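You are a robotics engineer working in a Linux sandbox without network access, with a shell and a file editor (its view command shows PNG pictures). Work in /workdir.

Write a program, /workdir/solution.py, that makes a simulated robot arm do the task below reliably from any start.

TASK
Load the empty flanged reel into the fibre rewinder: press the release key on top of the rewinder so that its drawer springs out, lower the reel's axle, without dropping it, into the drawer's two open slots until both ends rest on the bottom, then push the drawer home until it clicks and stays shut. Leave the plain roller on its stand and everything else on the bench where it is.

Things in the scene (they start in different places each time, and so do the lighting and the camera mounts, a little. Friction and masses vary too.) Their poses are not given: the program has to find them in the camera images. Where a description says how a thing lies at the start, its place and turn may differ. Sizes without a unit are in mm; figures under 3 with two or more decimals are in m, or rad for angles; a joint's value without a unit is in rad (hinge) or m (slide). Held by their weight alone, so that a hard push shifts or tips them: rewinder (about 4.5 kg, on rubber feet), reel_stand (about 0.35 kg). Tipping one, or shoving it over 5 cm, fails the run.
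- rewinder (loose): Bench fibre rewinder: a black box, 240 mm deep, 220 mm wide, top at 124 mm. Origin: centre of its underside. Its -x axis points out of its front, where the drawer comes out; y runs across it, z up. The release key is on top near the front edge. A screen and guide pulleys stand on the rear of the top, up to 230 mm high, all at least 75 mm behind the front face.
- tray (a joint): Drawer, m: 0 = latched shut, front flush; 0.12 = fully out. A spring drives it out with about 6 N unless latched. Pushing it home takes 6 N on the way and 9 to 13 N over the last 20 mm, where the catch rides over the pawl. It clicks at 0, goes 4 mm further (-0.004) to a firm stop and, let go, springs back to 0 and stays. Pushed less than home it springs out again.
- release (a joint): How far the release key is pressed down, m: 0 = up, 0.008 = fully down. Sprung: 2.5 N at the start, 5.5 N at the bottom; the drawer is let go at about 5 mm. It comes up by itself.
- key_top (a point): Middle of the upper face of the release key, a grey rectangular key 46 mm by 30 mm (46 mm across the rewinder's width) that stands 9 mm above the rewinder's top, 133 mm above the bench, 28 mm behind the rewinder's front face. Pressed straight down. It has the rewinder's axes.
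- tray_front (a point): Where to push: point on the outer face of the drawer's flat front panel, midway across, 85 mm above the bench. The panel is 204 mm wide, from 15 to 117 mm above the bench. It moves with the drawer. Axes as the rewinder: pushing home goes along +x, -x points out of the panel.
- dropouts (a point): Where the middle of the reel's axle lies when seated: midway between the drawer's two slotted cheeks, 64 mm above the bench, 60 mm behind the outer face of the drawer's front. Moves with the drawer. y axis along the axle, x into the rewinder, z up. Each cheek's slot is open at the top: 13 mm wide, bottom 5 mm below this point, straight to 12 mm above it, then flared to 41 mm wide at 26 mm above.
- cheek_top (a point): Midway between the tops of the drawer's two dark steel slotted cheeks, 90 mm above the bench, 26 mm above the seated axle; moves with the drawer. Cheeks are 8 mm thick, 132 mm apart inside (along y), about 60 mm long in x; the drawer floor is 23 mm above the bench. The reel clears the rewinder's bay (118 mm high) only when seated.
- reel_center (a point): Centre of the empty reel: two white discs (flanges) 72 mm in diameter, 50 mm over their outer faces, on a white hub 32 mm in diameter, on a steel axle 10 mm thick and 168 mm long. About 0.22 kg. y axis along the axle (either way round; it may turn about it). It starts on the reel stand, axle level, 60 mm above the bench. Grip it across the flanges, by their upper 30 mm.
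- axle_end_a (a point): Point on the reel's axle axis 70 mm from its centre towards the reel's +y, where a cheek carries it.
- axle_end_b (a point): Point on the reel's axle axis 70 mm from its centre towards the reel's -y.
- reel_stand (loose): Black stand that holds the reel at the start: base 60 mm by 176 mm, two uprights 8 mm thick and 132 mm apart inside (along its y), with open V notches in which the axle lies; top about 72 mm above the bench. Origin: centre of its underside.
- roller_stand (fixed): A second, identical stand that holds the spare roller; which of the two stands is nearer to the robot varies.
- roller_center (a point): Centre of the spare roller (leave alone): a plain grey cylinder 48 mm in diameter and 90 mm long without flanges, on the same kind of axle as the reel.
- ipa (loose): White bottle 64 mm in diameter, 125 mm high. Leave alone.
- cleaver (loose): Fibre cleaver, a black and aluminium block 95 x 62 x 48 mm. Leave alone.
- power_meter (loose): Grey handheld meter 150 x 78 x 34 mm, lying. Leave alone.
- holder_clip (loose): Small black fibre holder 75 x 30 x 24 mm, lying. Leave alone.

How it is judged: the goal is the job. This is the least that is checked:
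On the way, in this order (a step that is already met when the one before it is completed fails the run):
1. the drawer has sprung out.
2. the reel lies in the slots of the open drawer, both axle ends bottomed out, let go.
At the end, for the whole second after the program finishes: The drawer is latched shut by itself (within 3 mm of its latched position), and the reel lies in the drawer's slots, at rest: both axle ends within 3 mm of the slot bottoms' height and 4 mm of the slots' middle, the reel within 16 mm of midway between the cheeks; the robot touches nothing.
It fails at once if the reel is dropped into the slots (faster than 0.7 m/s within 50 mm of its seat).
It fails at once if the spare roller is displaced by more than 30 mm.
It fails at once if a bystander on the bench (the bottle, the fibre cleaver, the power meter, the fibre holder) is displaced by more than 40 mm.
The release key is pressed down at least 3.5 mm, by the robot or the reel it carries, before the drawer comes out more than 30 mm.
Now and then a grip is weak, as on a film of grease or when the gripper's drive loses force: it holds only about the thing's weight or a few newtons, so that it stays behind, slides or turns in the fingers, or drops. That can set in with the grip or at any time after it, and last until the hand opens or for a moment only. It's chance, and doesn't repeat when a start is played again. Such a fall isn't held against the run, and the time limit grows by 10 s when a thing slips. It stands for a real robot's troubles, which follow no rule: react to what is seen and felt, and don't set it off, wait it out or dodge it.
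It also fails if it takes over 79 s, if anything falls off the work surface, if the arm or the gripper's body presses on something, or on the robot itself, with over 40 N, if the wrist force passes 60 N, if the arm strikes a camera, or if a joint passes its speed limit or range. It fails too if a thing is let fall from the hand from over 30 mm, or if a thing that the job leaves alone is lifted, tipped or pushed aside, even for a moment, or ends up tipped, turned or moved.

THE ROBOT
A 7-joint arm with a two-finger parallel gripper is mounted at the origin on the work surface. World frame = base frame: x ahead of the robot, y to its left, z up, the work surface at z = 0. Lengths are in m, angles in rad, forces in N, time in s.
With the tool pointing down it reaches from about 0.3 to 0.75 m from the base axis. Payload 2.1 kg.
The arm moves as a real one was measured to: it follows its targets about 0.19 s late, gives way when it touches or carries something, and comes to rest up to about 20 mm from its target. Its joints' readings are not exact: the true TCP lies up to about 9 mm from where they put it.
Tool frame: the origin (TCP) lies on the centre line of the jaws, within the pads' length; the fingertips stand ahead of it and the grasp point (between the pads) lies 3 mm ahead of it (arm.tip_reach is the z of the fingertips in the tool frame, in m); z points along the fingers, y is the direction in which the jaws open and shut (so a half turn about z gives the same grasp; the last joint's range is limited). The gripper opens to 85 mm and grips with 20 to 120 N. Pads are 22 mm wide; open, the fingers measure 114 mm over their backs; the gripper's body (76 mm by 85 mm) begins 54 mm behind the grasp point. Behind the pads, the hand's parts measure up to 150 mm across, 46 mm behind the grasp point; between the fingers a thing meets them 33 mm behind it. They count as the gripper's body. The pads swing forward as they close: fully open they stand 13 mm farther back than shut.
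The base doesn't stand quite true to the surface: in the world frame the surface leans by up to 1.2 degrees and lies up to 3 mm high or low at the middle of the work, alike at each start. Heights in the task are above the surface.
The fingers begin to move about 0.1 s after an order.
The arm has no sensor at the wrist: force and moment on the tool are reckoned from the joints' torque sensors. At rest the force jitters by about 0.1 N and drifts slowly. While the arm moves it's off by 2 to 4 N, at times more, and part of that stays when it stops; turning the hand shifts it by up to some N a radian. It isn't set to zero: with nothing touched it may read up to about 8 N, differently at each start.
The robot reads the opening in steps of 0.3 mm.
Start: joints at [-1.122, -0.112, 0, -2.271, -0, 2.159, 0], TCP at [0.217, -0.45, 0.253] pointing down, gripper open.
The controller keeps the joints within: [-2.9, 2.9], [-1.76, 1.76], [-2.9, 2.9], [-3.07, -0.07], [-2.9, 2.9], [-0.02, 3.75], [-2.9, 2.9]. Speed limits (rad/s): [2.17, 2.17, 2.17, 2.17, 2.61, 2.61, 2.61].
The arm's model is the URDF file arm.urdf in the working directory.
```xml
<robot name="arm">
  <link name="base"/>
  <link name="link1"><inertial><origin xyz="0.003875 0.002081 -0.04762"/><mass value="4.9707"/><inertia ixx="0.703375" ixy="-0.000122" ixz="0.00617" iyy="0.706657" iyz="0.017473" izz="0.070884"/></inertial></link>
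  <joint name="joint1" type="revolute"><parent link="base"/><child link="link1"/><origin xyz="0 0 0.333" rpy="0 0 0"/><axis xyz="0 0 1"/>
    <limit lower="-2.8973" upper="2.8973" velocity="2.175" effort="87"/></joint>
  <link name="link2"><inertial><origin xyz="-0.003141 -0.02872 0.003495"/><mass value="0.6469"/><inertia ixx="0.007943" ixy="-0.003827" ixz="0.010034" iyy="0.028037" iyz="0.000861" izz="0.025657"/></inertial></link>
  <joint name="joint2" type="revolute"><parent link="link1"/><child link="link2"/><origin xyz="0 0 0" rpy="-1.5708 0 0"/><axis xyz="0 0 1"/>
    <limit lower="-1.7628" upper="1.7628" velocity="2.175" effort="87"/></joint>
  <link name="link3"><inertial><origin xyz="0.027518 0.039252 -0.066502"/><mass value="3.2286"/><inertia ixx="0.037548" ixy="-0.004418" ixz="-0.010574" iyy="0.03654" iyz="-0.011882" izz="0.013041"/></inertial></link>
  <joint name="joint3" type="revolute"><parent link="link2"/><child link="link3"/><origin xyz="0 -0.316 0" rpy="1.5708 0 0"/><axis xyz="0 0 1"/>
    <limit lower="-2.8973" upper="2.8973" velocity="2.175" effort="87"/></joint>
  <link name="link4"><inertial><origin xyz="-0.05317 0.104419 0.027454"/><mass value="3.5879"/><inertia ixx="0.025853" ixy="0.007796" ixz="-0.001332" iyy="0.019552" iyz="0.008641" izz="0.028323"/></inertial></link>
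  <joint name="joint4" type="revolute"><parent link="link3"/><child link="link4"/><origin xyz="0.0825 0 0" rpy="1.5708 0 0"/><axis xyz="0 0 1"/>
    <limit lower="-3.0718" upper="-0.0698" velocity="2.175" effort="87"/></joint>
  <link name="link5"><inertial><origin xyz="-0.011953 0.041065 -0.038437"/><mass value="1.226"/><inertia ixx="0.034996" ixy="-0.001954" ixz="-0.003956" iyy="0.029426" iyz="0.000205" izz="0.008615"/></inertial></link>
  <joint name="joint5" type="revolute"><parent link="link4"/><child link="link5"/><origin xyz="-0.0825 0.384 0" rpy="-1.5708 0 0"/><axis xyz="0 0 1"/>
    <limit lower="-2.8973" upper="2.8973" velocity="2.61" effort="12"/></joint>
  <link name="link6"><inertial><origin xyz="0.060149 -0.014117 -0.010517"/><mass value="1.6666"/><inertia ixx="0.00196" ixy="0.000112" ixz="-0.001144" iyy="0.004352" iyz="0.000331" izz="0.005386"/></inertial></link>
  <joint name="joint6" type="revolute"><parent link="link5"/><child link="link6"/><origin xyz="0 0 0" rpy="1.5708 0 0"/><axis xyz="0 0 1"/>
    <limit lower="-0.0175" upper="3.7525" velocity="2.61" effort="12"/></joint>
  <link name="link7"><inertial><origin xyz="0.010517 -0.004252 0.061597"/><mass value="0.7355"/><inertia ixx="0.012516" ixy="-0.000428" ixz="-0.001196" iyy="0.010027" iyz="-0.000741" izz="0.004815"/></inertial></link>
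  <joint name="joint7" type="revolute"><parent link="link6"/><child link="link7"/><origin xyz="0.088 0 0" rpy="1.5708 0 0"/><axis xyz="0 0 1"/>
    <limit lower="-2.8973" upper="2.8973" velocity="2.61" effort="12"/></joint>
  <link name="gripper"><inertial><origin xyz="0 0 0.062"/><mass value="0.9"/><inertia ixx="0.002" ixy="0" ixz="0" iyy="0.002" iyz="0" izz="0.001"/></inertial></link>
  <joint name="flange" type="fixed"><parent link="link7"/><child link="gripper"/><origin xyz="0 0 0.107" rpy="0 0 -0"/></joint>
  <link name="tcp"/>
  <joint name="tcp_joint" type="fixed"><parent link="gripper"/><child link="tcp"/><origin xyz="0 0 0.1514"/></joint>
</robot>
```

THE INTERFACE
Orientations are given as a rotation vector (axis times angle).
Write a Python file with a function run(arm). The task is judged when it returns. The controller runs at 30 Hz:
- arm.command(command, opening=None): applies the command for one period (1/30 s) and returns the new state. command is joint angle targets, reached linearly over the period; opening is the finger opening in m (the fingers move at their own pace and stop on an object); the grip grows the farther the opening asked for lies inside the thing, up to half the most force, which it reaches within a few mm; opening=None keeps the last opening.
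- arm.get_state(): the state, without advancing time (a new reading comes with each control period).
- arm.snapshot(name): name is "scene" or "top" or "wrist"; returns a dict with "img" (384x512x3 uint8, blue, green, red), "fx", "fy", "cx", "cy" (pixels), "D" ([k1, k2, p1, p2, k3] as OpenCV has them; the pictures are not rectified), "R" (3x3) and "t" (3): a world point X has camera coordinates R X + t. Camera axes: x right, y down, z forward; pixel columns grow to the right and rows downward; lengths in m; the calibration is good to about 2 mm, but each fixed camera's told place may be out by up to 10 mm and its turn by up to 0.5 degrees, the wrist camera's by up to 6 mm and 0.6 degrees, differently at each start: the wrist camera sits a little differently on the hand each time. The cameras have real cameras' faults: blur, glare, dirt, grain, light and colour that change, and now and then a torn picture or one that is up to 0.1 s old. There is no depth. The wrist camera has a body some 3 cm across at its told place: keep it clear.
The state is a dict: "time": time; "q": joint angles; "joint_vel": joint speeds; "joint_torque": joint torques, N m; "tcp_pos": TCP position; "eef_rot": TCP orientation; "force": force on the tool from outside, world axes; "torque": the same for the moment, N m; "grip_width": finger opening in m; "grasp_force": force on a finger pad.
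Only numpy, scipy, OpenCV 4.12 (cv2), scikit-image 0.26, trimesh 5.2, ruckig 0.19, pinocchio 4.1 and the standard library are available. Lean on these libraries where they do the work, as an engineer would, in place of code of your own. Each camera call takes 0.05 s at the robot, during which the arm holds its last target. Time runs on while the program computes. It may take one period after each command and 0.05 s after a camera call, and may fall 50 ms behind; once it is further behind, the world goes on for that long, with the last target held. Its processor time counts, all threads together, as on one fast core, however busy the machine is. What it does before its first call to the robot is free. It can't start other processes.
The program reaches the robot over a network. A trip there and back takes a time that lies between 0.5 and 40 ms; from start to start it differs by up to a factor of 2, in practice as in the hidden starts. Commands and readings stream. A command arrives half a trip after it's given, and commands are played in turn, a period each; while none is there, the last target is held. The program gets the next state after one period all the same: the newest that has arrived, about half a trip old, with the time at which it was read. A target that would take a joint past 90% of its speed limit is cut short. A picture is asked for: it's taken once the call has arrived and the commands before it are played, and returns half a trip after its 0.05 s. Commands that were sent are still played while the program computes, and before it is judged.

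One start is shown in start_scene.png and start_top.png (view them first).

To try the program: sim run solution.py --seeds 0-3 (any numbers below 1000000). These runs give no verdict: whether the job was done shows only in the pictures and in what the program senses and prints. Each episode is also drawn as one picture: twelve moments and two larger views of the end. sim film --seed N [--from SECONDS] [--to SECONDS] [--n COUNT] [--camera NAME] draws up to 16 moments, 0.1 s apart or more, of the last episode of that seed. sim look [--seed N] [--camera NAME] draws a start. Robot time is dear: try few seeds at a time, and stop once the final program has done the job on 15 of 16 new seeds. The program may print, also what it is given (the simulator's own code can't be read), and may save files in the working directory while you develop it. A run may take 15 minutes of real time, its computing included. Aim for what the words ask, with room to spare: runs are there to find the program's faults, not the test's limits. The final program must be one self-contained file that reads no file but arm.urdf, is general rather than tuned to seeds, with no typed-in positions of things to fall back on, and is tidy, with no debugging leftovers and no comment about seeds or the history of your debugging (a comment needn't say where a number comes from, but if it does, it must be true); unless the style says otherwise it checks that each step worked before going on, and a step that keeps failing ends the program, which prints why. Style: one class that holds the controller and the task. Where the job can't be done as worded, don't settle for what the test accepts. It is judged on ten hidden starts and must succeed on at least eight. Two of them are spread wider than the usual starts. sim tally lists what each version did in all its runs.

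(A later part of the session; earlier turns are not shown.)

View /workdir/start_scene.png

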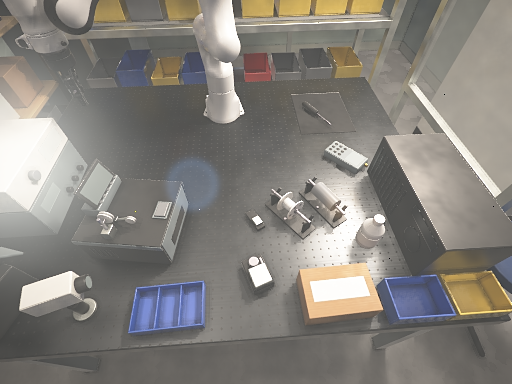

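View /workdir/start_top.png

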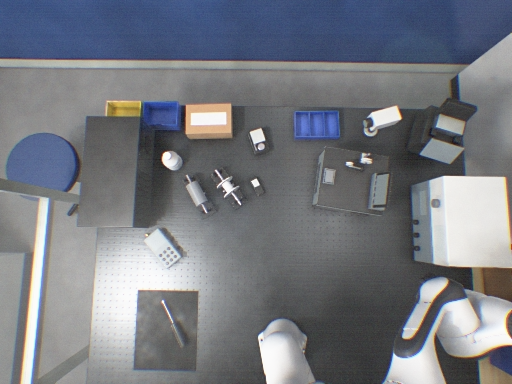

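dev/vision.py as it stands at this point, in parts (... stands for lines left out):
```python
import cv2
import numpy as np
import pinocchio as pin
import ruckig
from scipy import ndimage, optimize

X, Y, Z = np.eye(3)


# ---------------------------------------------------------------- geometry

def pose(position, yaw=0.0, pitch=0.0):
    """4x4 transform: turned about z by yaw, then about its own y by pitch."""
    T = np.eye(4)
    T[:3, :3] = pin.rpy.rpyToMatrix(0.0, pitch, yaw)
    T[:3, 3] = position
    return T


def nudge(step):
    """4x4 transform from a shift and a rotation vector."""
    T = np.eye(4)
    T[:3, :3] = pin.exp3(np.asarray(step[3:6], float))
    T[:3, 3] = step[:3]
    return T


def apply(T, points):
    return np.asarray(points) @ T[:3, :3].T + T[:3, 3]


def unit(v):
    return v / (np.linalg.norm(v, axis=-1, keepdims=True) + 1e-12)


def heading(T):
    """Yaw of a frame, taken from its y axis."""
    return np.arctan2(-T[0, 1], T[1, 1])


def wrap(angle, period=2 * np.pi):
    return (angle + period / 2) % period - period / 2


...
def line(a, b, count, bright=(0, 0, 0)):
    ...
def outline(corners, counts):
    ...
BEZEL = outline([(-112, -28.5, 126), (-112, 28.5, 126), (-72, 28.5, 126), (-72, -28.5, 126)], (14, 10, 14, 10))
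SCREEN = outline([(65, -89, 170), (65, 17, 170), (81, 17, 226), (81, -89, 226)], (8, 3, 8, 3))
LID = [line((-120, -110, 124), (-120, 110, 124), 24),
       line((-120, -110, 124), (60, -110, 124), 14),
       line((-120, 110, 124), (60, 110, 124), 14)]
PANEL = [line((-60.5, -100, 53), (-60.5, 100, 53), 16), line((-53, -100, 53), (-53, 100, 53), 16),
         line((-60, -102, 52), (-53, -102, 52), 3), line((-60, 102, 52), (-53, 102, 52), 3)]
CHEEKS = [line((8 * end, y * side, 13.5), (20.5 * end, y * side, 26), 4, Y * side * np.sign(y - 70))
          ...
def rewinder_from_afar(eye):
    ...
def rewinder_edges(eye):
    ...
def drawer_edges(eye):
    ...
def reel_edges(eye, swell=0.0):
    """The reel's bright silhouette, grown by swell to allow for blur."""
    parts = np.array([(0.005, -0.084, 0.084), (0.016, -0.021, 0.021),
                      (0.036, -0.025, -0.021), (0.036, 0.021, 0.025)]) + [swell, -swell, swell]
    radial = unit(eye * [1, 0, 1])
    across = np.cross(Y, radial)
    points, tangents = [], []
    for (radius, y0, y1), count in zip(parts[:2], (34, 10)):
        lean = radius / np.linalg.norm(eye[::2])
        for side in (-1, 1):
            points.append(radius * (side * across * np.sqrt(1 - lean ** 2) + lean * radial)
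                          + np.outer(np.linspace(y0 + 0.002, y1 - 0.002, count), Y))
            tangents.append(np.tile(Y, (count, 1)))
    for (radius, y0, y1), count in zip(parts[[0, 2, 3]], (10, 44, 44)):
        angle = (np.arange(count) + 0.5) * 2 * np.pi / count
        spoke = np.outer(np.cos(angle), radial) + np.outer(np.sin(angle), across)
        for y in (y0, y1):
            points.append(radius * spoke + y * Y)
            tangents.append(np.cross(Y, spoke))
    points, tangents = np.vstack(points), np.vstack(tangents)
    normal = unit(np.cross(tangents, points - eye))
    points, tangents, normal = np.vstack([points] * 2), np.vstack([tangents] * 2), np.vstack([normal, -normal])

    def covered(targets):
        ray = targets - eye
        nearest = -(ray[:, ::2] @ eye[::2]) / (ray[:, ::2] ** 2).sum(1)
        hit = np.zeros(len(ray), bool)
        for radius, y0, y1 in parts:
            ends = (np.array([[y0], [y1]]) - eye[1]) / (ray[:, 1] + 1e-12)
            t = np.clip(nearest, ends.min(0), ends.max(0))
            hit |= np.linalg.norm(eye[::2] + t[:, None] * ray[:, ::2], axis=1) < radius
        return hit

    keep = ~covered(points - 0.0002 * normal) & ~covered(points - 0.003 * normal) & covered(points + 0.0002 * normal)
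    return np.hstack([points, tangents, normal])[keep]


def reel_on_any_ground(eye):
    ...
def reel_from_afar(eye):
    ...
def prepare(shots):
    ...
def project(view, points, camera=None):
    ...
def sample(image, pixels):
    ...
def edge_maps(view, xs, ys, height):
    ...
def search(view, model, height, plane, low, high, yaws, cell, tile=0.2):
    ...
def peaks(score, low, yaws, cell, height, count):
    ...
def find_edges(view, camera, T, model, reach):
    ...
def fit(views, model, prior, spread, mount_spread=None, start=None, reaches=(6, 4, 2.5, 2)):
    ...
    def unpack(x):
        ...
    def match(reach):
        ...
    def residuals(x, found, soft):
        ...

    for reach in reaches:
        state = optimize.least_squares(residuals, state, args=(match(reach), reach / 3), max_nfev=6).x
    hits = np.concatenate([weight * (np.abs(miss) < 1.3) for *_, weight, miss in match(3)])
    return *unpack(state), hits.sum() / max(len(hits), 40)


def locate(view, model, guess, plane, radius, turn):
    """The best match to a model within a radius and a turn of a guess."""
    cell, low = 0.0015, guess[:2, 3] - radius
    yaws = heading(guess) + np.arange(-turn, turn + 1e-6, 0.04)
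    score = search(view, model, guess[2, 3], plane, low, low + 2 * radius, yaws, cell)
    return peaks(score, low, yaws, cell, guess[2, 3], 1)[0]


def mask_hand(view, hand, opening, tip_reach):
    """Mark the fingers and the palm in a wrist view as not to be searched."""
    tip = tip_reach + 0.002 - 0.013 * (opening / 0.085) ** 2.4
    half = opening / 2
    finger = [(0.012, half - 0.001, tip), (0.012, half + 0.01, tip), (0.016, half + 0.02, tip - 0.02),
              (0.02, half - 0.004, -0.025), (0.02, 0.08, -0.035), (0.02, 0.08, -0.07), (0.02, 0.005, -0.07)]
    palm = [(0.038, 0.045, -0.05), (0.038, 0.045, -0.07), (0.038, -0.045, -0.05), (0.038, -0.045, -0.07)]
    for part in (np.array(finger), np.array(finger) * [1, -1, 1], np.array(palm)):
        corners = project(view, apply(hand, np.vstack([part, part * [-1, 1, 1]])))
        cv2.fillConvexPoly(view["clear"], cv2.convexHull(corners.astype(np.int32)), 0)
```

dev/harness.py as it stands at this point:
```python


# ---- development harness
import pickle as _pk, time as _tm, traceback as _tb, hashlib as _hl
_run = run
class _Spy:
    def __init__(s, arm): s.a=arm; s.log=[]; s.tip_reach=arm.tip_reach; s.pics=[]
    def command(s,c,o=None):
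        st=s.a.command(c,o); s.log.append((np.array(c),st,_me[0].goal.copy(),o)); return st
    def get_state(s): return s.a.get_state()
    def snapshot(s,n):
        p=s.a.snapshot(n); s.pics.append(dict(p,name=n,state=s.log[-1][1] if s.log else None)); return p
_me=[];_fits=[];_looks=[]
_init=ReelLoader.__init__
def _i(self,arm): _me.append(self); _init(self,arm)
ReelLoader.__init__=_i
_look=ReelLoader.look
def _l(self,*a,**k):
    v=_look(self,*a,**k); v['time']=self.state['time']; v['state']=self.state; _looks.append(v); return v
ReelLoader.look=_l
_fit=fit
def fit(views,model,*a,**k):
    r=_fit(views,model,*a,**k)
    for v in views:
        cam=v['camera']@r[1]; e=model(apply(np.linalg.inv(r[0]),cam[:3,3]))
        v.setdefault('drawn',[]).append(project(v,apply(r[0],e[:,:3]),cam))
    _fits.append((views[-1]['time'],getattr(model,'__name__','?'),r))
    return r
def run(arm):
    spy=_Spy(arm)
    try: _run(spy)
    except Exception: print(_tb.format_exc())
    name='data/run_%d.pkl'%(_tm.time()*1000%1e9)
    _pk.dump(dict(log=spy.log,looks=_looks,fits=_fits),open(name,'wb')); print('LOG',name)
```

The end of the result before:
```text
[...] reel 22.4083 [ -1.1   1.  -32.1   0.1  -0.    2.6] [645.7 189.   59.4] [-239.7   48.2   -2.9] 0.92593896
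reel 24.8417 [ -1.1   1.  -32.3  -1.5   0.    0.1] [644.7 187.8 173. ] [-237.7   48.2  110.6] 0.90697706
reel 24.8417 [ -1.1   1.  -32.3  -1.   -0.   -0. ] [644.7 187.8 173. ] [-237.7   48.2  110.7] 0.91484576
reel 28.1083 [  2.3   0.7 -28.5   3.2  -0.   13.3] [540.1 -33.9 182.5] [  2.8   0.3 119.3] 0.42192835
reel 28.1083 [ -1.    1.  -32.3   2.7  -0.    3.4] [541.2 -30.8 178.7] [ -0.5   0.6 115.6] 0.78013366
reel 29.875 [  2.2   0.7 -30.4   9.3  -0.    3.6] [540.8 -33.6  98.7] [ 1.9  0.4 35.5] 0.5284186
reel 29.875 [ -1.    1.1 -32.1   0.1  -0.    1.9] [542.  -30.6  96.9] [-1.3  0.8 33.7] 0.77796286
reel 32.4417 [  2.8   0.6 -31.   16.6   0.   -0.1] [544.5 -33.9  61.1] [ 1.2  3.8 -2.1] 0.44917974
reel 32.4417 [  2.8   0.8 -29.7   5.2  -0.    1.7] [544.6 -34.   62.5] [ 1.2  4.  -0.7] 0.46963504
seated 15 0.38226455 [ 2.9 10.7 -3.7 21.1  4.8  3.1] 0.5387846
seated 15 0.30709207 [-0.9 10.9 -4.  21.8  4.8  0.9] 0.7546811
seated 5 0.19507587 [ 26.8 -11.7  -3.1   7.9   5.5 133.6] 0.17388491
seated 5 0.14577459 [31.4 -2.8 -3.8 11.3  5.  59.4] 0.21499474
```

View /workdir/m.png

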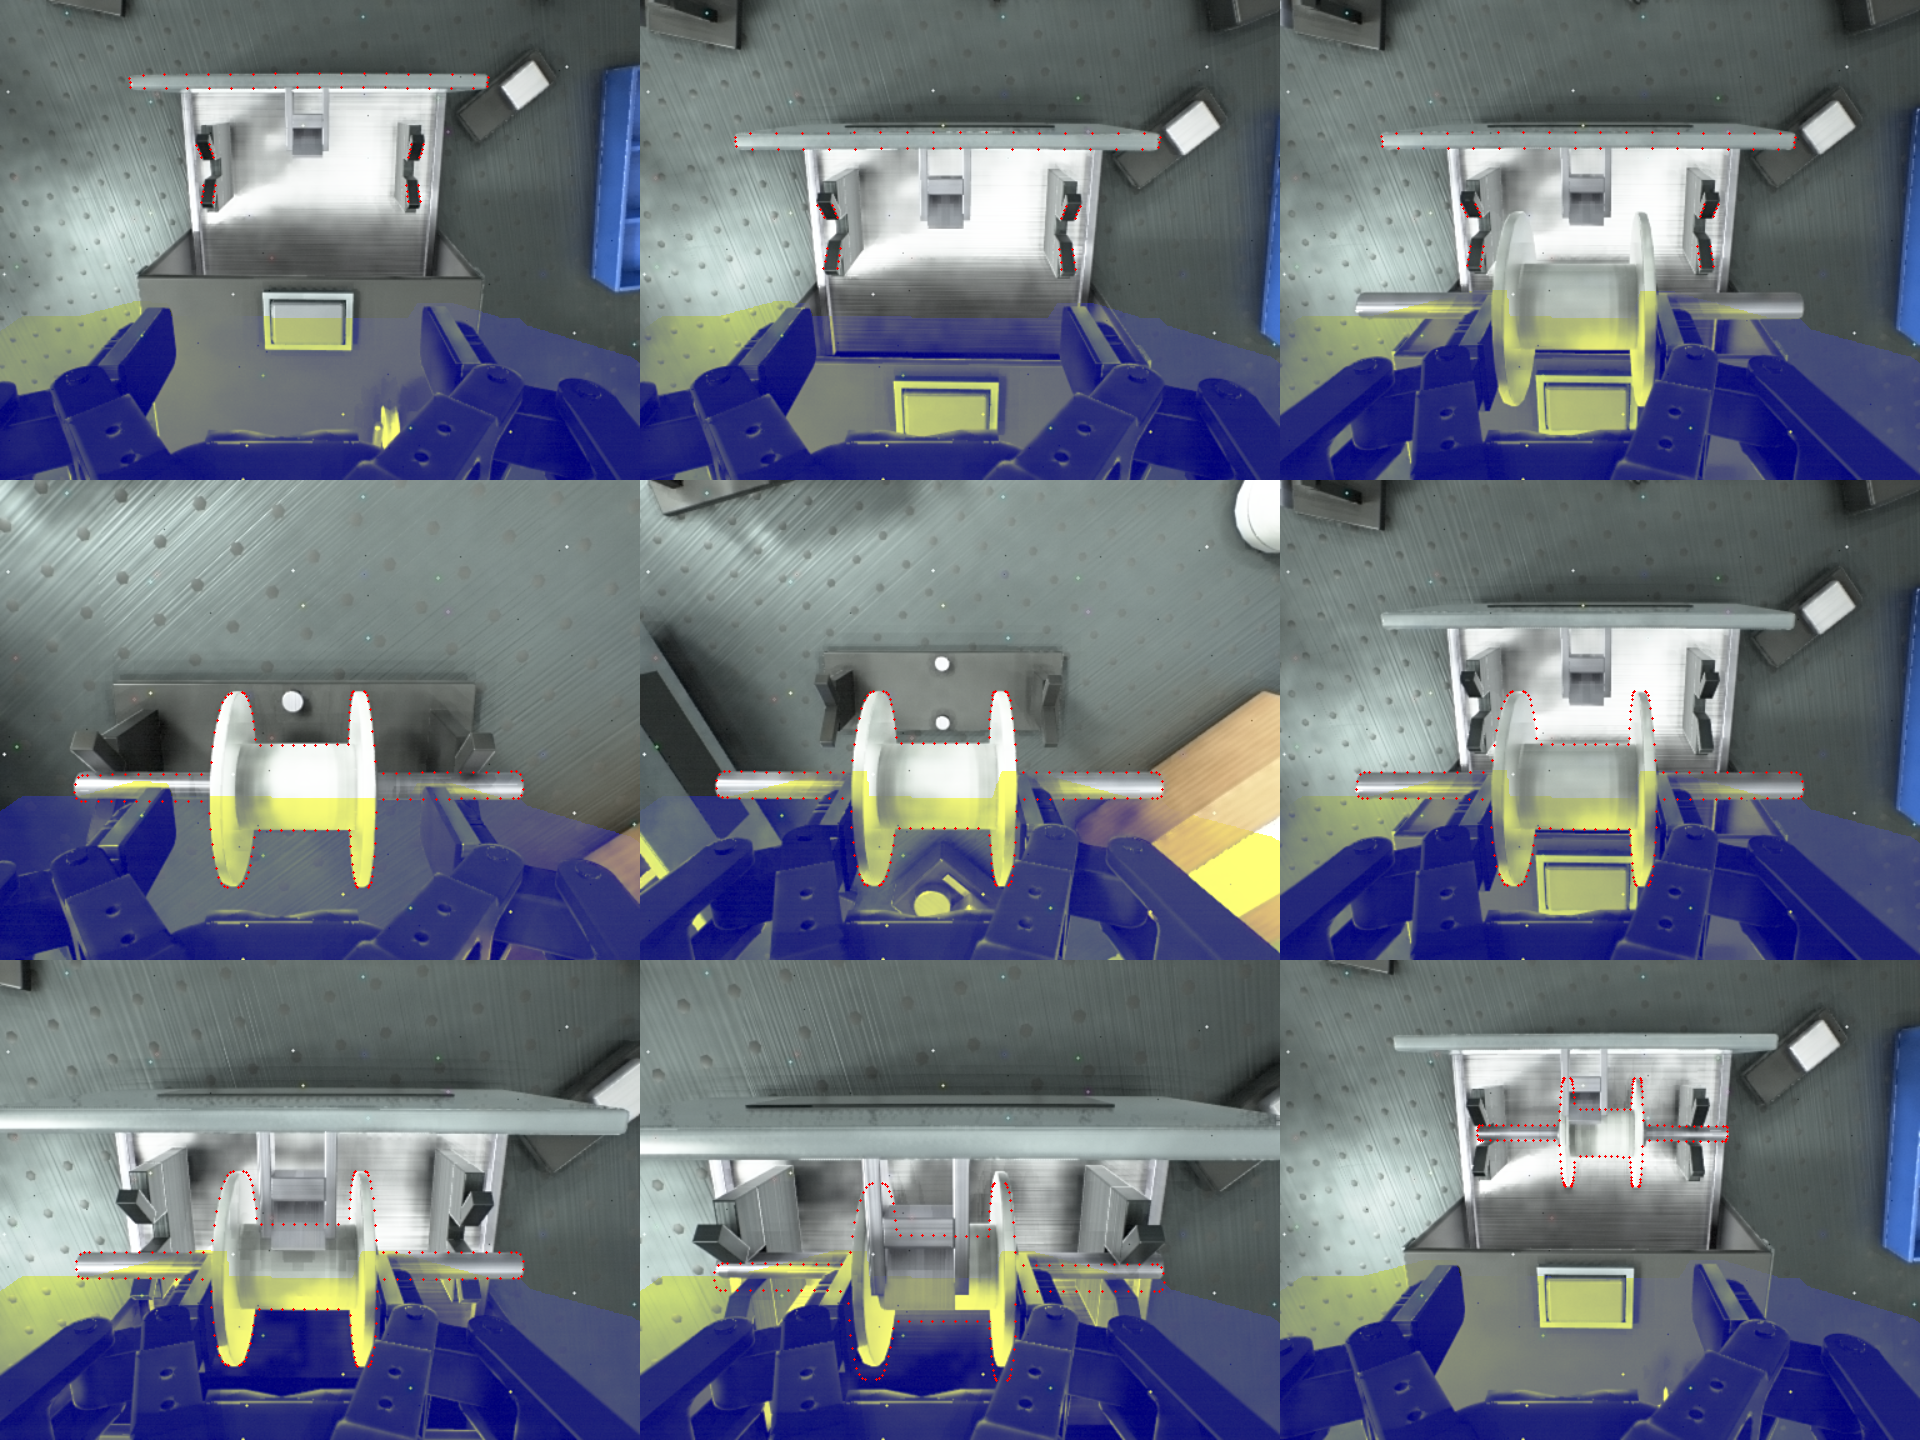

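```bash
cd /workdir; python3 - <<'E'
s=open('dev/vision.py').read()
a=s.index('def fit(');b=s.index('def locate(')
s=s[:a]+'''def fit(views, model, starts, spread, mount_spread=None, reaches=(6, 4, 2.5, 2)):
    """Fit a model's pose to the views and, if mount_spread is given, a correction to the camera's mount.

    starts holds a rough pose for each view; the last is the prior, with the given spread (shift, turn).
    Returns the pose, the correction, and the share of the model's edges that were found in place.
    """
    spread = np.r_[spread, mount_spread] if mount_spread else np.array(spread)

    def unpack(x):
        step = x * spread
        return starts[-1] @ nudge(step), nudge(step[6:]) if mount_spread else np.eye(4)

    def residuals(x, found, soft):
        T, mount = unpack(x)
        out = [x]
        for view, (points, pixels, normal, weight, _) in zip(views, found):
            miss = ((project(view, apply(T, points), view["camera"] @ mount) - pixels) * normal).sum(1)
            out.append(np.sign(miss) * soft * np.sqrt(weight * np.log1p((miss / soft) ** 2)))
        return np.concatenate(out)

    state = np.zeros(len(spread))
    found = [find_edges(v, v["camera"], T, model, reaches[0]) for v, T in zip(views, starts)]
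    for reach, next_reach in zip(reaches, (*reaches[1:], 3)):
        state = optimize.least_squares(residuals, state, args=(found, reach / 3), max_nfev=8).x
        T, mount = unpack(state)
        found = [find_edges(v, v["camera"] @ mount, T, model, next_reach) for v in views]
    hits = np.concatenate([weight * (np.abs(miss) < 1.3) for *_, weight, miss in found])
    return T, mount, hits.sum() / max(len(hits), 40)


'''+s[b:]
s=s.replace('''def locate(view, model, guess, plane, radius, turn):
    """The best match to a model within a radius and a turn of a guess."""
    cell, low = 0.0015, guess[:2, 3] - radius
    yaws = heading(guess) + np.arange(-turn, turn + 1e-6, 0.04)
    score = search(view, model, guess[2, 3], plane, low, low + 2 * radius, yaws, cell)
    return peaks(score, low, yaws, cell, guess[2, 3], 1)[0]
''','''def locate(view, model, guess, plane, radius, turn, cell=0.0015):
    """The pose of the best match to a model within a radius and a turn of a guess."""
    low = guess[:2, 3] - radius
    yaws = heading(guess) + np.arange(-turn, turn + 1e-6, 27 * cell)
    score = search(view, model, guess[2, 3], plane, low, low + 2 * radius, yaws, cell, tile=0.1)
    return peaks(score, low, yaws, cell, guess[2, 3], 1)[0][1]
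''')
s=s.replace('''    finger = [(0.012, half - 0.001, tip), (0.012, half + 0.01, tip), (0.016, half + 0.02, tip - 0.02),
              (0.02, half - 0.004, -0.025), (0.02, 0.08, -0.035), (0.02, 0.08, -0.07), (0.02, 0.005, -0.07)]
    palm = [(0.038, 0.045, -0.05), (0.038, 0.045, -0.07), (0.038, -0.045, -0.05), (0.038, -0.045, -0.07)]
''','''    finger = [(0.012, half, tip), (0.012, half + 0.009, tip), (0.015, half + 0.018, tip - 0.022),
              (0.012, half, tip - 0.04), (0.015, 0.08, -0.04), (0.02, 0.08, -0.07), (0.02, 0.012, -0.07)]
    palm = [(0.031, side * 0.045, z) for side in (-1, 1) for z in (-0.067, -0.08)]
''')
s=s.replace('''def wrap(''','''def axle_frame(T):
    """The frame with the same origin and y axis as T, and a level x axis."""
    return pose(T[:3, 3], heading(T)) @ nudge([0, 0, 0, np.arcsin(T[2, 1]), 0, 0])


def wrap(''')
s=s.replace("np.linalg.inv(","inv(").replace("import ruckig\n","import ruckig\nfrom numpy.linalg import inv, norm\n").replace("np.linalg.norm(","norm(")
head='''"""Load the empty reel into the fibre rewinder.

The fixed cameras give rough poses, and edge models fitted to the wrist camera's pictures refine
them. The key, the bottom of the slots and the drawer's stop are found by touch.
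"""
'''
s=head+s
s=s.replace('''X, Y, Z = np.eye(3)
''','''X, Y, Z = np.eye(3)
DOWN = np.diag([1.0, -1.0, -1.0, 1.0])  # turns an upright frame into the tool frame, and back

# The arm, identified as a spring and damper on its joints and its flange, with dry friction.
PERIOD = 1 / 30
JOINT_STIFFNESS = np.diag([40.0, 30, 50, 25, 35, 25, 10])
JOINT_DAMPING = np.diag([4.0, 6, 5, 5, 3, 2, 1])
FLANGE_STIFFNESS = np.diag([350.0] * 3 + [10.0] * 3)
FLANGE_DAMPING = np.diag([32.0] * 3 + [1.2] * 3)
FRICTION = np.array([0.75, 0.9, 0.65, 1.0, 0.7, 0.8, 0.37])
STATIC_TORQUE = np.array([0, -1.2, 0, 0.5, 0, 0, 0.07])
ERROR_GAIN = 0.5
REACH = 0.78

# Places in the rewinder's frame.
KEY_TOP = np.array([-0.092, 0.0, 0.133])
KEY_TRAVEL = 0.008
LID_HEIGHT = 0.124
OPEN_SEAT = np.array([-0.18, 0.0, 0.064])
PUSH_POINT = np.array([-0.12, 0.0, 0.088])
DRAWER_TRAVEL = 0.12

# Heights of the reel's axle, and the way it is handled.
ON_STAND, ON_BENCH, ON_LID = 0.06, 0.036, 0.16
CARRY_HEIGHT = 0.175
GRIP_HEIGHT = 0.029  # TCP above the axle
PAST_CATCH = 0.008  # the latch's catch juts out over the slots: the hub passes it this far to the rear
OPEN, GRIP, LET_GO, SHUT = 0.085, 0.04, 0.075, 0.0

# Share of a model's edges that must be found for a fit to be believed.
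GOOD_FIT = 0.5
''')
open('dev/vision2.py','w').write(s)
E
cat > dev/task.py <<'E'


# ---------------------------------------------------------------- controller and task

class ReelLoader:
    """The arm's controller and the task. Hand poses are upright frames: the tool frame times DOWN."""

    def __init__(self, arm):
        self.arm = arm
        self.model = pin.buildModelFromUrdf("arm.urdf")
        self.data = self.model.createData()
        self.tcp, self.flange = (self.model.getFrameId(name) for name in ("tcp", "gripper"))
        self.state = arm.get_state()
        self.plan = [np.array(self.state["q"])] * 6
        self.goal = self.coordinates(self.hand())
        self.forces = [np.array(self.state["force"])]
        self.effort, self.rub = STATIC_TORQUE.copy(), np.zeros(7)
        self.opening = OPEN
        self.mount = np.eye(4)
        self.rewinder = self.seat = None

    # ------------------------------------------------------------ motion

    def hand(self):
        return nudge(np.r_[self.state["tcp_pos"], self.state["eef_rot"]]) @ DOWN

    def force(self):
        return np.mean(self.forces, axis=0)

    @staticmethod
    def coordinates(T):
        """Position, roll, pitch and yaw, with the yaw that is within the last joint's range."""
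        goal = np.r_[T[:3, 3], pin.rpy.matrixToRpy(T[:3, :3])]
        bearing = np.arctan2(goal[1], goal[0])
        goal[5] = bearing + np.clip(wrap(goal[5] - bearing), -2.75, 2.75)
        return goal

    def jacobian(self, q, frame):
        return pin.computeFrameJacobian(self.model, self.data, q, frame, pin.LOCAL_WORLD_ALIGNED)

    def solve(self, q):
        """Joint angles near q that reach the goal; the third joint stays still."""
        q, free = q.copy(), [0, 1, 3, 4, 5, 6]
        turn = pin.rpy.rpyToMatrix(self.goal[3:]) @ DOWN[:3, :3]
        for _ in range(3):
            pin.framesForwardKinematics(self.model, self.data, q)
            now = self.data.oMf[self.tcp]
            miss = np.r_[self.goal[:3] - now.translation, pin.log3(turn @ now.rotation.T)]
            J = self.jacobian(q, self.tcp)[:, free]
            q[free] += np.linalg.solve(J.T @ J + 1e-4 * np.eye(6), J.T @ miss)
        return np.clip(q, self.model.lowerPositionLimit + 0.08, self.model.upperPositionLimit - 0.08)

    def step(self, integrate=True, thrust=None):
        """One period towards the goal, making up for the arm's lag, friction and sag.

        thrust is the direction in which the hand presses on something, if it does.
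        """
        plan = self.plan = self.plan[1:] + [self.solve(self.plan[-1])]
        q = plan[-1]
        speed = (q - plan[-2]) / PERIOD
        accel = np.clip((q - 2 * plan[-2] + plan[-3]) / PERIOD ** 2, -3, 3)
        error = (plan[0] + plan[1]) / 2 - self.state["q"]  # against the plan as it was one dead time ago
        J = self.jacobian(q, self.flange)
        stiffness = JOINT_STIFFNESS + J.T @ FLANGE_STIFFNESS @ J
        damping = JOINT_DAMPING + J.T @ FLANGE_DAMPING @ J
        self.rub = np.clip(self.rub + (q - plan[-2]) / 0.0005, -1, 1)
        if integrate and thrust is None:
            rate = 1.4 * stiffness @ np.clip(error, -0.01, 0.01) + 0.45 * FRICTION * np.clip(error / 0.007, -1, 1)
            self.effort += PERIOD * rate / (1 + (np.abs(speed).max() / 0.3) ** 2)
        torque = (self.effort + 0.78 * FRICTION * self.rub + damping @ speed
                  + pin.crba(self.model, self.data, q) @ accel)
        if thrust is not None:
            # Being held back along the thrust must not make the arm's spring push sideways.
            J = self.jacobian(q, self.tcp)
            lever = J[:3].T @ thrust
            advance = np.zeros(7)
            advance[[0, 1, 3, 4, 5, 6]] = np.linalg.solve(np.delete(J, 2, axis=1), np.r_[thrust, 0, 0, 0])
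            spring = (1 + ERROR_GAIN) * stiffness @ advance
            torque += (lever @ error) * (lever * (advance @ spring) - spring)
        self.state = self.arm.command(q + ERROR_GAIN * error + np.linalg.solve(stiffness, torque), self.opening)
        self.forces = self.forces[-3:] + [np.array(self.state["force"])]

    def wait(self, seconds, thrust=None):
        for _ in range(round(seconds / PERIOD)):
            self.step(False, thrust)

    def move(self, T, speed=0.35, stop=None, thrust=None):
        """Move in a straight line. Returns True if stop() ended the move early."""
        goal = self.coordinates(T)
        if norm(goal[:2]) > REACH + 0.01:
            raise RuntimeError("the place to go to is out of reach")
        request, path = ruckig.InputParameter(6), ruckig.Trajectory(6)
        request.current_position, request.target_position = self.goal, goal
        request.max_velocity = [speed] * 3 + [0.6, 0.6, 1.4]
        request.max_acceleration = [0.7] * 3 + [1.5, 1.5, 3.0]
        request.max_jerk = [3.0] * 3 + [8.0, 8.0, 12.0]
        request.synchronization = ruckig.Synchronization.Phase
        ruckig.Ruckig(6).calculate(request, path)
        for t in np.arange(PERIOD, path.duration + PERIOD, PERIOD):
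            self.goal = np.array(path.at_time(min(t, path.duration))[0])
            self.step(thrust=thrust)
            if stop and stop():
                return True
            if norm(self.force()) > 35:
                self.relax()
                raise RuntimeError("the arm ran into something")
        return False

    def settle(self, tolerance=0.001):
        for tick in range(36):
            self.step()
            if (tick >= 5 and norm(self.state["tcp_pos"] - self.goal[:3]) < tolerance
                    and np.abs(self.state["joint_vel"]).max() < 0.015):
                break

    def relax(self):
        """Stop pressing: bring the goal back to where the hand is."""
        for position in np.linspace(self.goal[:3], self.state["tcp_pos"], 7)[1:]:
            self.goal[:3] = position
            self.step(False)
        self.wait(0.15)

    def feel(self, T, speed, limit=9.0):
        """Move where nothing should be touched. Returns False on a contact or if a carried reel is lost."""
        rest, carrying = self.force(), self.holding()
        if self.move(T, speed, lambda: norm(self.force() - rest) > limit or carrying and not self.holding()):
            self.relax()
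            return False
        return True

    def press(self, T, thrust, speed, limit, rest):
        """Move towards T until the force against the thrust is limit above the reading at rest."""
        return self.move(T, speed, lambda: (rest - self.force()) @ thrust > limit, thrust)

    def rise(self, height):
        if self.goal[2] < height:
            self.move(pose(np.r_[self.goal[:2], height], self.goal[5]))

    def holding(self):
        return self.opening == GRIP and 0.046 < self.state["grip_width"] < 0.056

    # ------------------------------------------------------------ looking

    def look(self, camera="wrist"):
        if camera == "wrist":
            self.wait(0.2)
        view = prepare([self.arm.snapshot(camera) for _ in range(3)])
        if camera == "wrist":
            view["camera"] = view["camera"] @ self.mount
            mask_hand(view, self.hand() @ DOWN, self.state["grip_width"], self.arm.tip_reach)
        return view

    def look_from(self, T):
        """A wrist view from a hand pose, or from as near to it as the arm reaches."""
        T = T.copy()
        T[:2, 3] *= min(1, (REACH - 0.02) / norm(T[:2, 3]))
        self.move(T)
        self.settle(0.005)
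        return self.look()

    @staticmethod
    def survey(views, model, height, plane, yaws):
        """Likely (score, pose) of a thing within reach, from the top and scene views, best first."""
        low, high, cell = np.array([0.2, -0.55]), np.array([0.82, 0.55]), 0.0035
        top, scene = (search(view, model, height, plane, low, high, yaws, cell) for view in views)
        # The two cameras' calibrations may disagree by some 2 cm.
        score = top + 0.5 * ndimage.maximum_filter(scene, (3, 13, 13), mode=("wrap", "nearest", "nearest"))
        return peaks(score, low, yaws, cell, height, 3)

    def survey_reel(self, views, heights):
        found = [match for height in heights
                 for match in self.survey(views, reel_from_afar, height, height, np.arange(24) * np.pi / 24)]
        guesses = []
        for _, T in sorted(found, key=lambda match: -match[0]):
            if all(norm(T[:2, 3] - other[:2, 3]) > 0.04 for other in guesses):
                guesses.append(T)
        return guesses[:3]

    def find_rewinder(self, guesses):
        """Fit the rewinder in two wrist views a quarter turn apart, which also calibrates the camera's mount."""
        spread = [0.02, 0.02, 0.01, 0.012, 0.012, 0.05]
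        for _, guess in guesses:
            key = apply(guess, KEY_TOP)
            quarter = np.copysign(np.pi / 2, wrap(np.arctan2(key[1], key[0]) - heading(guess)))
            views, poses = [], []
            for turn in (quarter, 0):
                view = self.look_from(pose(apply(guess, KEY_TOP + 0.15 * Z), heading(guess) + turn) @ pose(0.02 * X))
                start = locate(view, rewinder_edges, pose(guess[:3, 3], heading(guess)), LID_HEIGHT, 0.045, 0.16)
                guess, _, quality = fit([view], rewinder_edges, [start], spread)
                if quality < GOOD_FIT - 0.1:
                    break
                views.append(view)
                poses.append(guess)
            else:
                poses[-1] = pose(guess[:3, 3], heading(guess))
                rewinder, mount, quality = fit(views, rewinder_edges, poses, spread, [0.004] * 3 + [0.006] * 3)
                if quality > GOOD_FIT:
                    self.rewinder, self.mount = rewinder, mount
                    self.seat = rewinder @ pose(OPEN_SEAT)
                    return
        raise RuntimeError("the rewinder was not found")

    def look_at_drawer(self):
        return self.look_from(self.seat @ pose((0.025, 0, 0.165)))

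    def drawer_is_out(self, view):
        """Whether the view shows the drawer fully out; if so, the seat's pose is brought up to date."""
        seat, _, quality = fit([view], drawer_edges, [self.seat], [0.005, 0.004, 0.003, 0.003, 0.003, 0.01])
        if quality > GOOD_FIT:
            self.seat = seat
        return quality > GOOD_FIT

    def in_drawer(self, reel):
        x, y, _ = apply(inv(self.seat), reel[:3, 3])
        return abs(x) < 0.08 and abs(y) < 0.09

    def is_seated(self, reel):
        x, y, z = apply(inv(self.seat) @ reel, [0.07 * Y, -0.07 * Y]).T
        return np.abs(x).max() < 0.005 and abs(y.mean()) < 0.012 and np.abs(z).max() < 0.007

    @staticmethod
    def fit_reel(view, starts, reaches=(8, 5, 3, 2)):
        """The reel's pose from whichever start fits best, or None."""
        reel, _, quality = max((fit([view], reel_on_any_ground, [start], [0.01, 0.01, 0.015, 0.08, 1e-5, 0.06],
                                    reaches=reaches) for start in starts), key=lambda result: result[2])
        return axle_frame(reel) if quality > GOOD_FIT else None

    def spot_reel(self, view, guess):
        """The reel near a guess or, failing that, lying any way round within a wider area."""
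        models = (reel_edges, reel_on_any_ground)
        reel = self.fit_reel(view, [locate(view, model, guess, guess[2, 3], 0.045, 0.2) for model in models])
        if reel is not None:
            return reel
        return self.fit_reel(view, [
            locate(view, model, pose(np.r_[guess[:2, 3], height]), height, 0.1, np.pi / 2, 0.003)
            for model in models for height in (ON_BENCH, ON_STAND, ON_STAND + 0.025, ON_STAND + 0.06, ON_LID)])

    def find_reel(self, guesses):
        """Look for the reel at each guess in turn, and then with the fixed cameras."""
        for surveyed in (False, True):
            if surveyed:
                self.rise(0.3)
                self.move(pose((0.28, -0.18, 0.32), -0.6))  # out of the cameras' way
                views = [self.look("top"), self.look("scene")]
                guesses = self.survey_reel(views, (ON_BENCH, ON_STAND, ON_LID)) + [self.seat]
            for guess in guesses:
                if self.in_drawer(guess):
                    view = self.look_at_drawer()
                    self.drawer_is_out(view)
                else:
                    guess = pose(guess[:3, 3], heading(self.facing(guess)))
                    view = self.look_from(guess @ pose((0.025, 0, 0.2 if surveyed else 0.15)))
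                reel = self.spot_reel(view, guess)
                if reel is not None:
                    return reel
        raise RuntimeError("the reel was not found")

    def facing(self, reel):
        """The reel's frame, turned end for end if that suits the wrist and the way to the drawer better."""
        bearing = np.arctan2(reel[1, 3], reel[0, 3])
        wanted = bearing + np.clip(wrap(heading(self.seat) - bearing), -0.9, 0.9)
        return axle_frame(reel if np.cos(heading(reel) - wanted) > 0 else reel @ pose(0, np.pi))

    def reel_in_hand(self, expected):
        """The reel's pose in the hand as the wrist camera sees it, or None. It may have slid down."""
        view = self.look()
        reel = self.fit_reel(view, [self.hand() @ expected @ pose(-slide * Z) for slide in (0, 0.008, 0.016)])
        return None if reel is None else axle_frame(inv(self.hand()) @ reel)

    # ------------------------------------------------------------ the steps

    def open_drawer(self):
        for attempt in range(3):
            self.opening = SHUT
            touch = self.rewinder @ pose(KEY_TOP + self.arm.tip_reach * Z)
            self.move(touch @ pose(0.012 * Z), 0.25)
            self.settle()
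            down = -touch[:3, 2]
            bottomed = self.press(touch @ pose(-0.045 * Z), down, 0.025, 10 + 3 * attempt, self.force())
            self.wait(0.35, down)
            high = apply(inv(touch), self.state["tcp_pos"])[2] + KEY_TRAVEL
            self.move(touch @ pose(0.07 * Z))
            self.opening = OPEN
            view = self.look_at_drawer()
            if self.drawer_is_out(view):
                if bottomed and abs(high) < 0.009:
                    self.correct_height(view, high)
                return
            self.rewinder = fit([view], rewinder_edges, [self.rewinder], [0.005] * 3 + [0.003, 0.003, 0.01])[0]
            self.seat = self.rewinder @ pose(OPEN_SEAT)
        raise RuntimeError("the drawer did not spring out")

    def correct_height(self, view, high):
        """Things lie higher to the touch than they looked: so does the wrist camera on the hand."""
        self.mount = self.mount @ pose(high * view["camera"][2, :3])
        self.rewinder, self.seat = pose(high * Z) @ self.rewinder, pose(high * Z) @ self.seat

    def let_go(self):
        self.relax()
        self.opening = LET_GO
        self.wait(0.45)

    def pick(self, reel):
        """Grip the reel and lift it clear of its rest. Returns its pose in the hand, or None."""
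        reel = self.facing(reel)
        closer = self.fit_reel(self.look_from(reel @ pose(0.08 * Z)), [reel])
        if closer is None or norm(closer[:3, 3] - reel[:3, 3]) > 0.012:
            print("The reel is not where it was seen.")
            return None
        grip, expected = closer @ pose(GRIP_HEIGHT * Z), pose(-GRIP_HEIGHT * Z)
        if not self.feel(grip, 0.1):
            print("Something is in the way of the fingers.")
            return None
        self.settle(0.0015)
        self.opening = GRIP
        self.wait(0.6)
        if not self.holding() or self.state["grasp_force"] < 20:
            print("The grip is weak or has missed.")
            self.let_go()
            return None
        self.feel(pose(0.02 * Z) @ grip, 0.1, 14)
        self.settle(0.004)
        held = self.reel_in_hand(expected) if self.holding() else None
        if held is None or norm(held[:3, 3] - expected[:3, 3]) > 0.006 or self.state["grasp_force"] < 20:
            print("The reel slips in the fingers.")
            if self.holding():
                self.press(grip, -Z, 0.05, 5, self.force())
            self.let_go()
            return None
        return held

    def carry(self, held):
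        """Bring the reel to just above the slots. Returns its pose in the hand, or None if that failed."""
        def over_seat(height):
            return self.seat @ pose((PAST_CATCH, 0, height)) @ inv(held)

        reel = self.hand() @ held
        if self.in_drawer(reel):
            x, _, z = apply(inv(self.seat), reel[:3, 3])
            reel = pose(apply(self.seat, (max(x, PAST_CATCH), 0, z)), heading(reel))
            self.feel(reel @ inv(held), 0.05)
        height = max(CARRY_HEIGHT, reel[2, 3])
        if not (self.holding() and self.feel(pose(np.r_[reel[:2, 3], height], heading(reel)) @ inv(held), 0.25, 14)):
            return None
        self.move(over_seat(height - OPEN_SEAT[2]), 0.25)
        self.settle(0.002)
        if not self.holding():
            return None
        seen = self.reel_in_hand(held)
        held = held if seen is None else seen
        return held if self.feel(over_seat(0.038), 0.1) else None

    def lower(self, held):
        """Lower the axle from above the slots to their bottom. Returns whether it got there."""
        for attempt in range(3):
            self.settle()
            seen = self.reel_in_hand(held)
            held = held if seen is None else seen
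            if not self.holding():
                return False
            rest, down = self.force(), -self.seat[:3, 2]
            if self.feel(self.seat @ pose(0.022 * Z) @ inv(held), 0.05):
                self.settle()
                self.press(self.seat @ pose(-0.025 * Z) @ inv(held), down, 0.025, 6 + 2 * attempt, rest)
                self.wait(0.25, down)
            if not self.holding():
                return False
            gap = apply(inv(self.seat) @ self.hand(), held[:3, 3])[2]
            if gap < 0.003:
                return True
            print(f"The axle stopped {1000 * gap:.0f} mm short of the bottom.")
            if attempt < 2:
                self.move(self.seat @ pose((PAST_CATCH / 2, 0, 0.034)) @ inv(held), 0.08)
        return False

    def load_reel(self, guesses):
        reel = self.find_reel(guesses)
        for _ in range(5):
            guesses = [reel]
            held = self.pick(reel)
            if held is not None:
                held = self.carry(held)
                if held is None or not self.lower(held):
                    print("The reel was lost or held up on its way into the slots.")
                    self.put_down()
                self.let_go()
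                guesses = [self.seat if self.in_drawer(self.hand()) else reel]
            self.opening = OPEN
            self.rise(CARRY_HEIGHT + GRIP_HEIGHT - 0.02)
            reel = self.find_reel(guesses)
            if self.is_seated(reel):
                return
        raise RuntimeError("the reel could not be seated in the slots")

    def put_down(self):
        """If the reel is still in the hand, lower it onto whatever is beneath."""
        if self.holding():
            self.relax()
            self.press(pose(np.r_[self.goal[:2], ON_BENCH], self.goal[5]), -Z, 0.05, 5, self.force())

    def close_drawer(self):
        def tip_at(travel, lift=0.0):
            """The hand, leaning back, with the fingertips' leading edge on the drawer at this travel."""
            edge = self.rewinder @ pose(PUSH_POINT + (-travel, 0, lift), 0, -0.35)
            return edge @ pose((-0.011, 0, self.arm.tip_reach))

        self.rewinder = self.seat @ pose(-OPEN_SEAT)
        inward, clear = self.rewinder[:3, 0], DRAWER_TRAVEL + 0.018
        self.opening = SHUT
        for attempt in range(3):
            self.move(tip_at(clear, 0.065))
            if not self.feel(tip_at(clear), 0.15):
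                raise RuntimeError("something is in the way in front of the drawer")
            self.settle(0.002)
            rest, limit = self.force(), 17 + 3 * attempt
            if not self.press(tip_at(0.0), inward, 0.06, limit + 3, rest):
                self.press(tip_at(-0.05), inward, 0.025, limit, rest)
            self.wait(0.3, inward)
            travel = (tip_at(0.0)[:3, 3] - self.state["tcp_pos"]) @ inward
            self.move(tip_at(0.035), 0.08, thrust=inward)
            self.wait(0.3, inward)
            latched = travel < 0.003 and self.state["grasp_force"] < 1
            if not latched:
                self.move(tip_at(clear), 0.08, thrust=inward)
            self.move(tip_at(0.035 if latched else clear, 0.065))
            if not self.drawer_is_out(self.look_at_drawer()) and travel < 0.003:
                return
            print(f"The drawer did not latch; it was pushed to {1000 * travel:.0f} mm.")
        raise RuntimeError("the drawer does not latch")

    def run(self):
        views = [self.look("top"), self.look("scene")]
        rewinders = self.survey(views, rewinder_from_afar, 0.0, LID_HEIGHT, np.arange(72) * np.pi / 36)
        reels = self.survey_reel(views, [ON_STAND])
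        self.rise(0.3)
        self.find_rewinder(rewinders)
        self.open_drawer()
        self.load_reel(reels)
        self.close_drawer()


def run(arm):
    try:
        ReelLoader(arm).run()
        print("The reel is loaded and the drawer is latched.")
    except RuntimeError as reason:
        print(f"Stopped: {reason}.")
E
cat dev/vision2.py dev/task.py > solution.py
cat >> dev/harness.py <<'E'
def _co(T): return np.round(np.r_[T[:3,3],pin.rpy.matrixToRpy(T[:3,:3])]*1e3,1).tolist()
def _wrap(name,info):
    f=getattr(ReelLoader,name)
    def g(self,*a,**k):
        n=len(_fits); r=f(self,*a,**k)
        print('%5.1f'%self.state['time'],name,info(self,a,r),'q',[round(float(x[2][2]),2) for x in _fits[n:]]); return r
    setattr(ReelLoader,name,g)
_o=lambda T:None if T is None else _co(T)
_wrap('find_rewinder',lambda s,a,r:([round(float(x[0]),2) for x in a[0]],_co(s.rewinder),_co(s.mount)))
_wrap('correct_height',lambda s,a,r:(round(float(a[1])*1e3,1),_co(inv(s.rewinder@pose(OPEN_SEAT))@s.seat)))
_wrap('find_reel',lambda s,a,r:(_co(r),_co(inv(s.seat)@r)))
_wrap('reel_in_hand',lambda s,a,r:_o(r))
_wrap('lower',lambda s,a,r:(r,_co(inv(s.seat)@s.hand()@a[0])))
_wrap('close_drawer',lambda s,a,r:'')
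E
cat > dev/go.sh <<'E'
cd /workdir; cat solution.py dev/harness.py $2 > dev/try.py; sim run dev/try.py --seeds $1
E
bash dev/go.sh 5-6
```

```text
seed 5: ran (43.9 s, 1.93 s of it while the program computed)
  peaks (forces smoothed over 0.04 s; joint_speed as a share of its limit): {'wrist_N': 17.39, 'joint_speed': 0.52}
  printed:
      7.8 find_rewinder ([0.87, 0.49, 0.46], [494.2, -212.1, -0.5, 15.2, -7.2, -1698.6], [0.5, 3.0, 0.8, 0.7, -4.2, -1.4]) q [0.85, 0.94, 0.9]
     13.4 correct_height (2.2, [-1.0, 1.3, 0.4, 0.1, 0.1, -0.5]) q []
     15.8 find_reel ([409.9, 321.3, 57.9, 21.4, 0.0, -981.4], [-336.8, -152.2, -2.2, 14.5, 15.5, 717.5]) q [0.73, 0.73]
     20.4 reel_in_hand [-0.2, 1.1, -28.8, -0.2, 0.0, -2.0] q [0.85, 0.85, 0.28]
     24.1 reel_in_hand [-0.2, 1.1, -28.7, 1.7, -0.0, 0.9] q [0.86, 0.86, 0.31]
     25.9 reel_in_hand [-0.2, 1.1, -28.9, 3.2, -0.0, 0.9] q [0.71, 0.69, 0.33]
     28.7 lower (True, [-0.9, 1.6, -1.4, 5.0, 1.3, 0.2]) q [0.71, 0.69, 0.33]
     31.7 find_reel ([519.8, -32.8, 62.4, 20.3, 0.0, -1689.2], [0.5, 2.1, -2.4, 4.9, 7.3, 9.3]) q [0.95, 0.7, 0.7]
     42.3 close_drawer  q [0.07]
    The reel is loaded and the drawer is latched.
    LOG data/run_213985868.pkl
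seed 6: ran (43.88 s, 2.02 s of it while the program computed)
  peaks (forces smoothed over 0.04 s; joint_speed as a share of its limit): {'wrist_N': 17.12, 'joint_speed': 0.53}
  printed:
      7.8 find_rewinder ([0.81, 0.49, 0.48], [554.2, -307.5, 9.4, 13.3, -11.3, -1641.4], [-0.1, -1.8, -0.4, -0.5, -2.5, -0.7]) q [0.83, 0.94, 0.88]
     13.7 correct_height (-5.9, [-1.2, 1.8, -0.8, 0.1, -0.2, -0.2]) q []
     15.9 find_reel ([582.0, 144.0, 60.0, 21.5, 0.0, -1326.0], [-270.5, -5.1, -1.4, 12.3, 15.2, 315.5]) q [0.87, 0.87]
     20.5 reel_in_hand [-0.8, 0.7, -29.3, -6.1, -0.0, 2.5] q [0.91, 0.91, 0.41]
     24.1 reel_in_hand [-1.1, 0.9, -29.1, -4.9, -0.0, 3.7] q [0.84, 0.84, 0.39]
     25.9 reel_in_hand [-1.0, 0.9, -29.2, -5.7, -0.0, 1.7] q [0.83, 0.49, 0.42]
     28.6 lower (True, [-0.8, 1.3, -0.8, 4.8, 0.5, 3.3]) q [0.83, 0.49, 0.42]
     31.6 find_reel ([569.1, -127.3, 63.2, 21.3, 0.0, -1640.5], [1.4, 1.1, -1.4, 7.8, 11.8, -1.2]) q [0.87, 0.69, 0.69]
     42.3 close_drawer  q [0.2]
    The reel is loaded and the drawer is latched.
    LOG data/run_213986758.pkl
seed 5 drawn, picture: /workdir/pics/film_4_5.png
seed 6 drawn, picture: /workdir/pics/film_4_6.png
2 run
```

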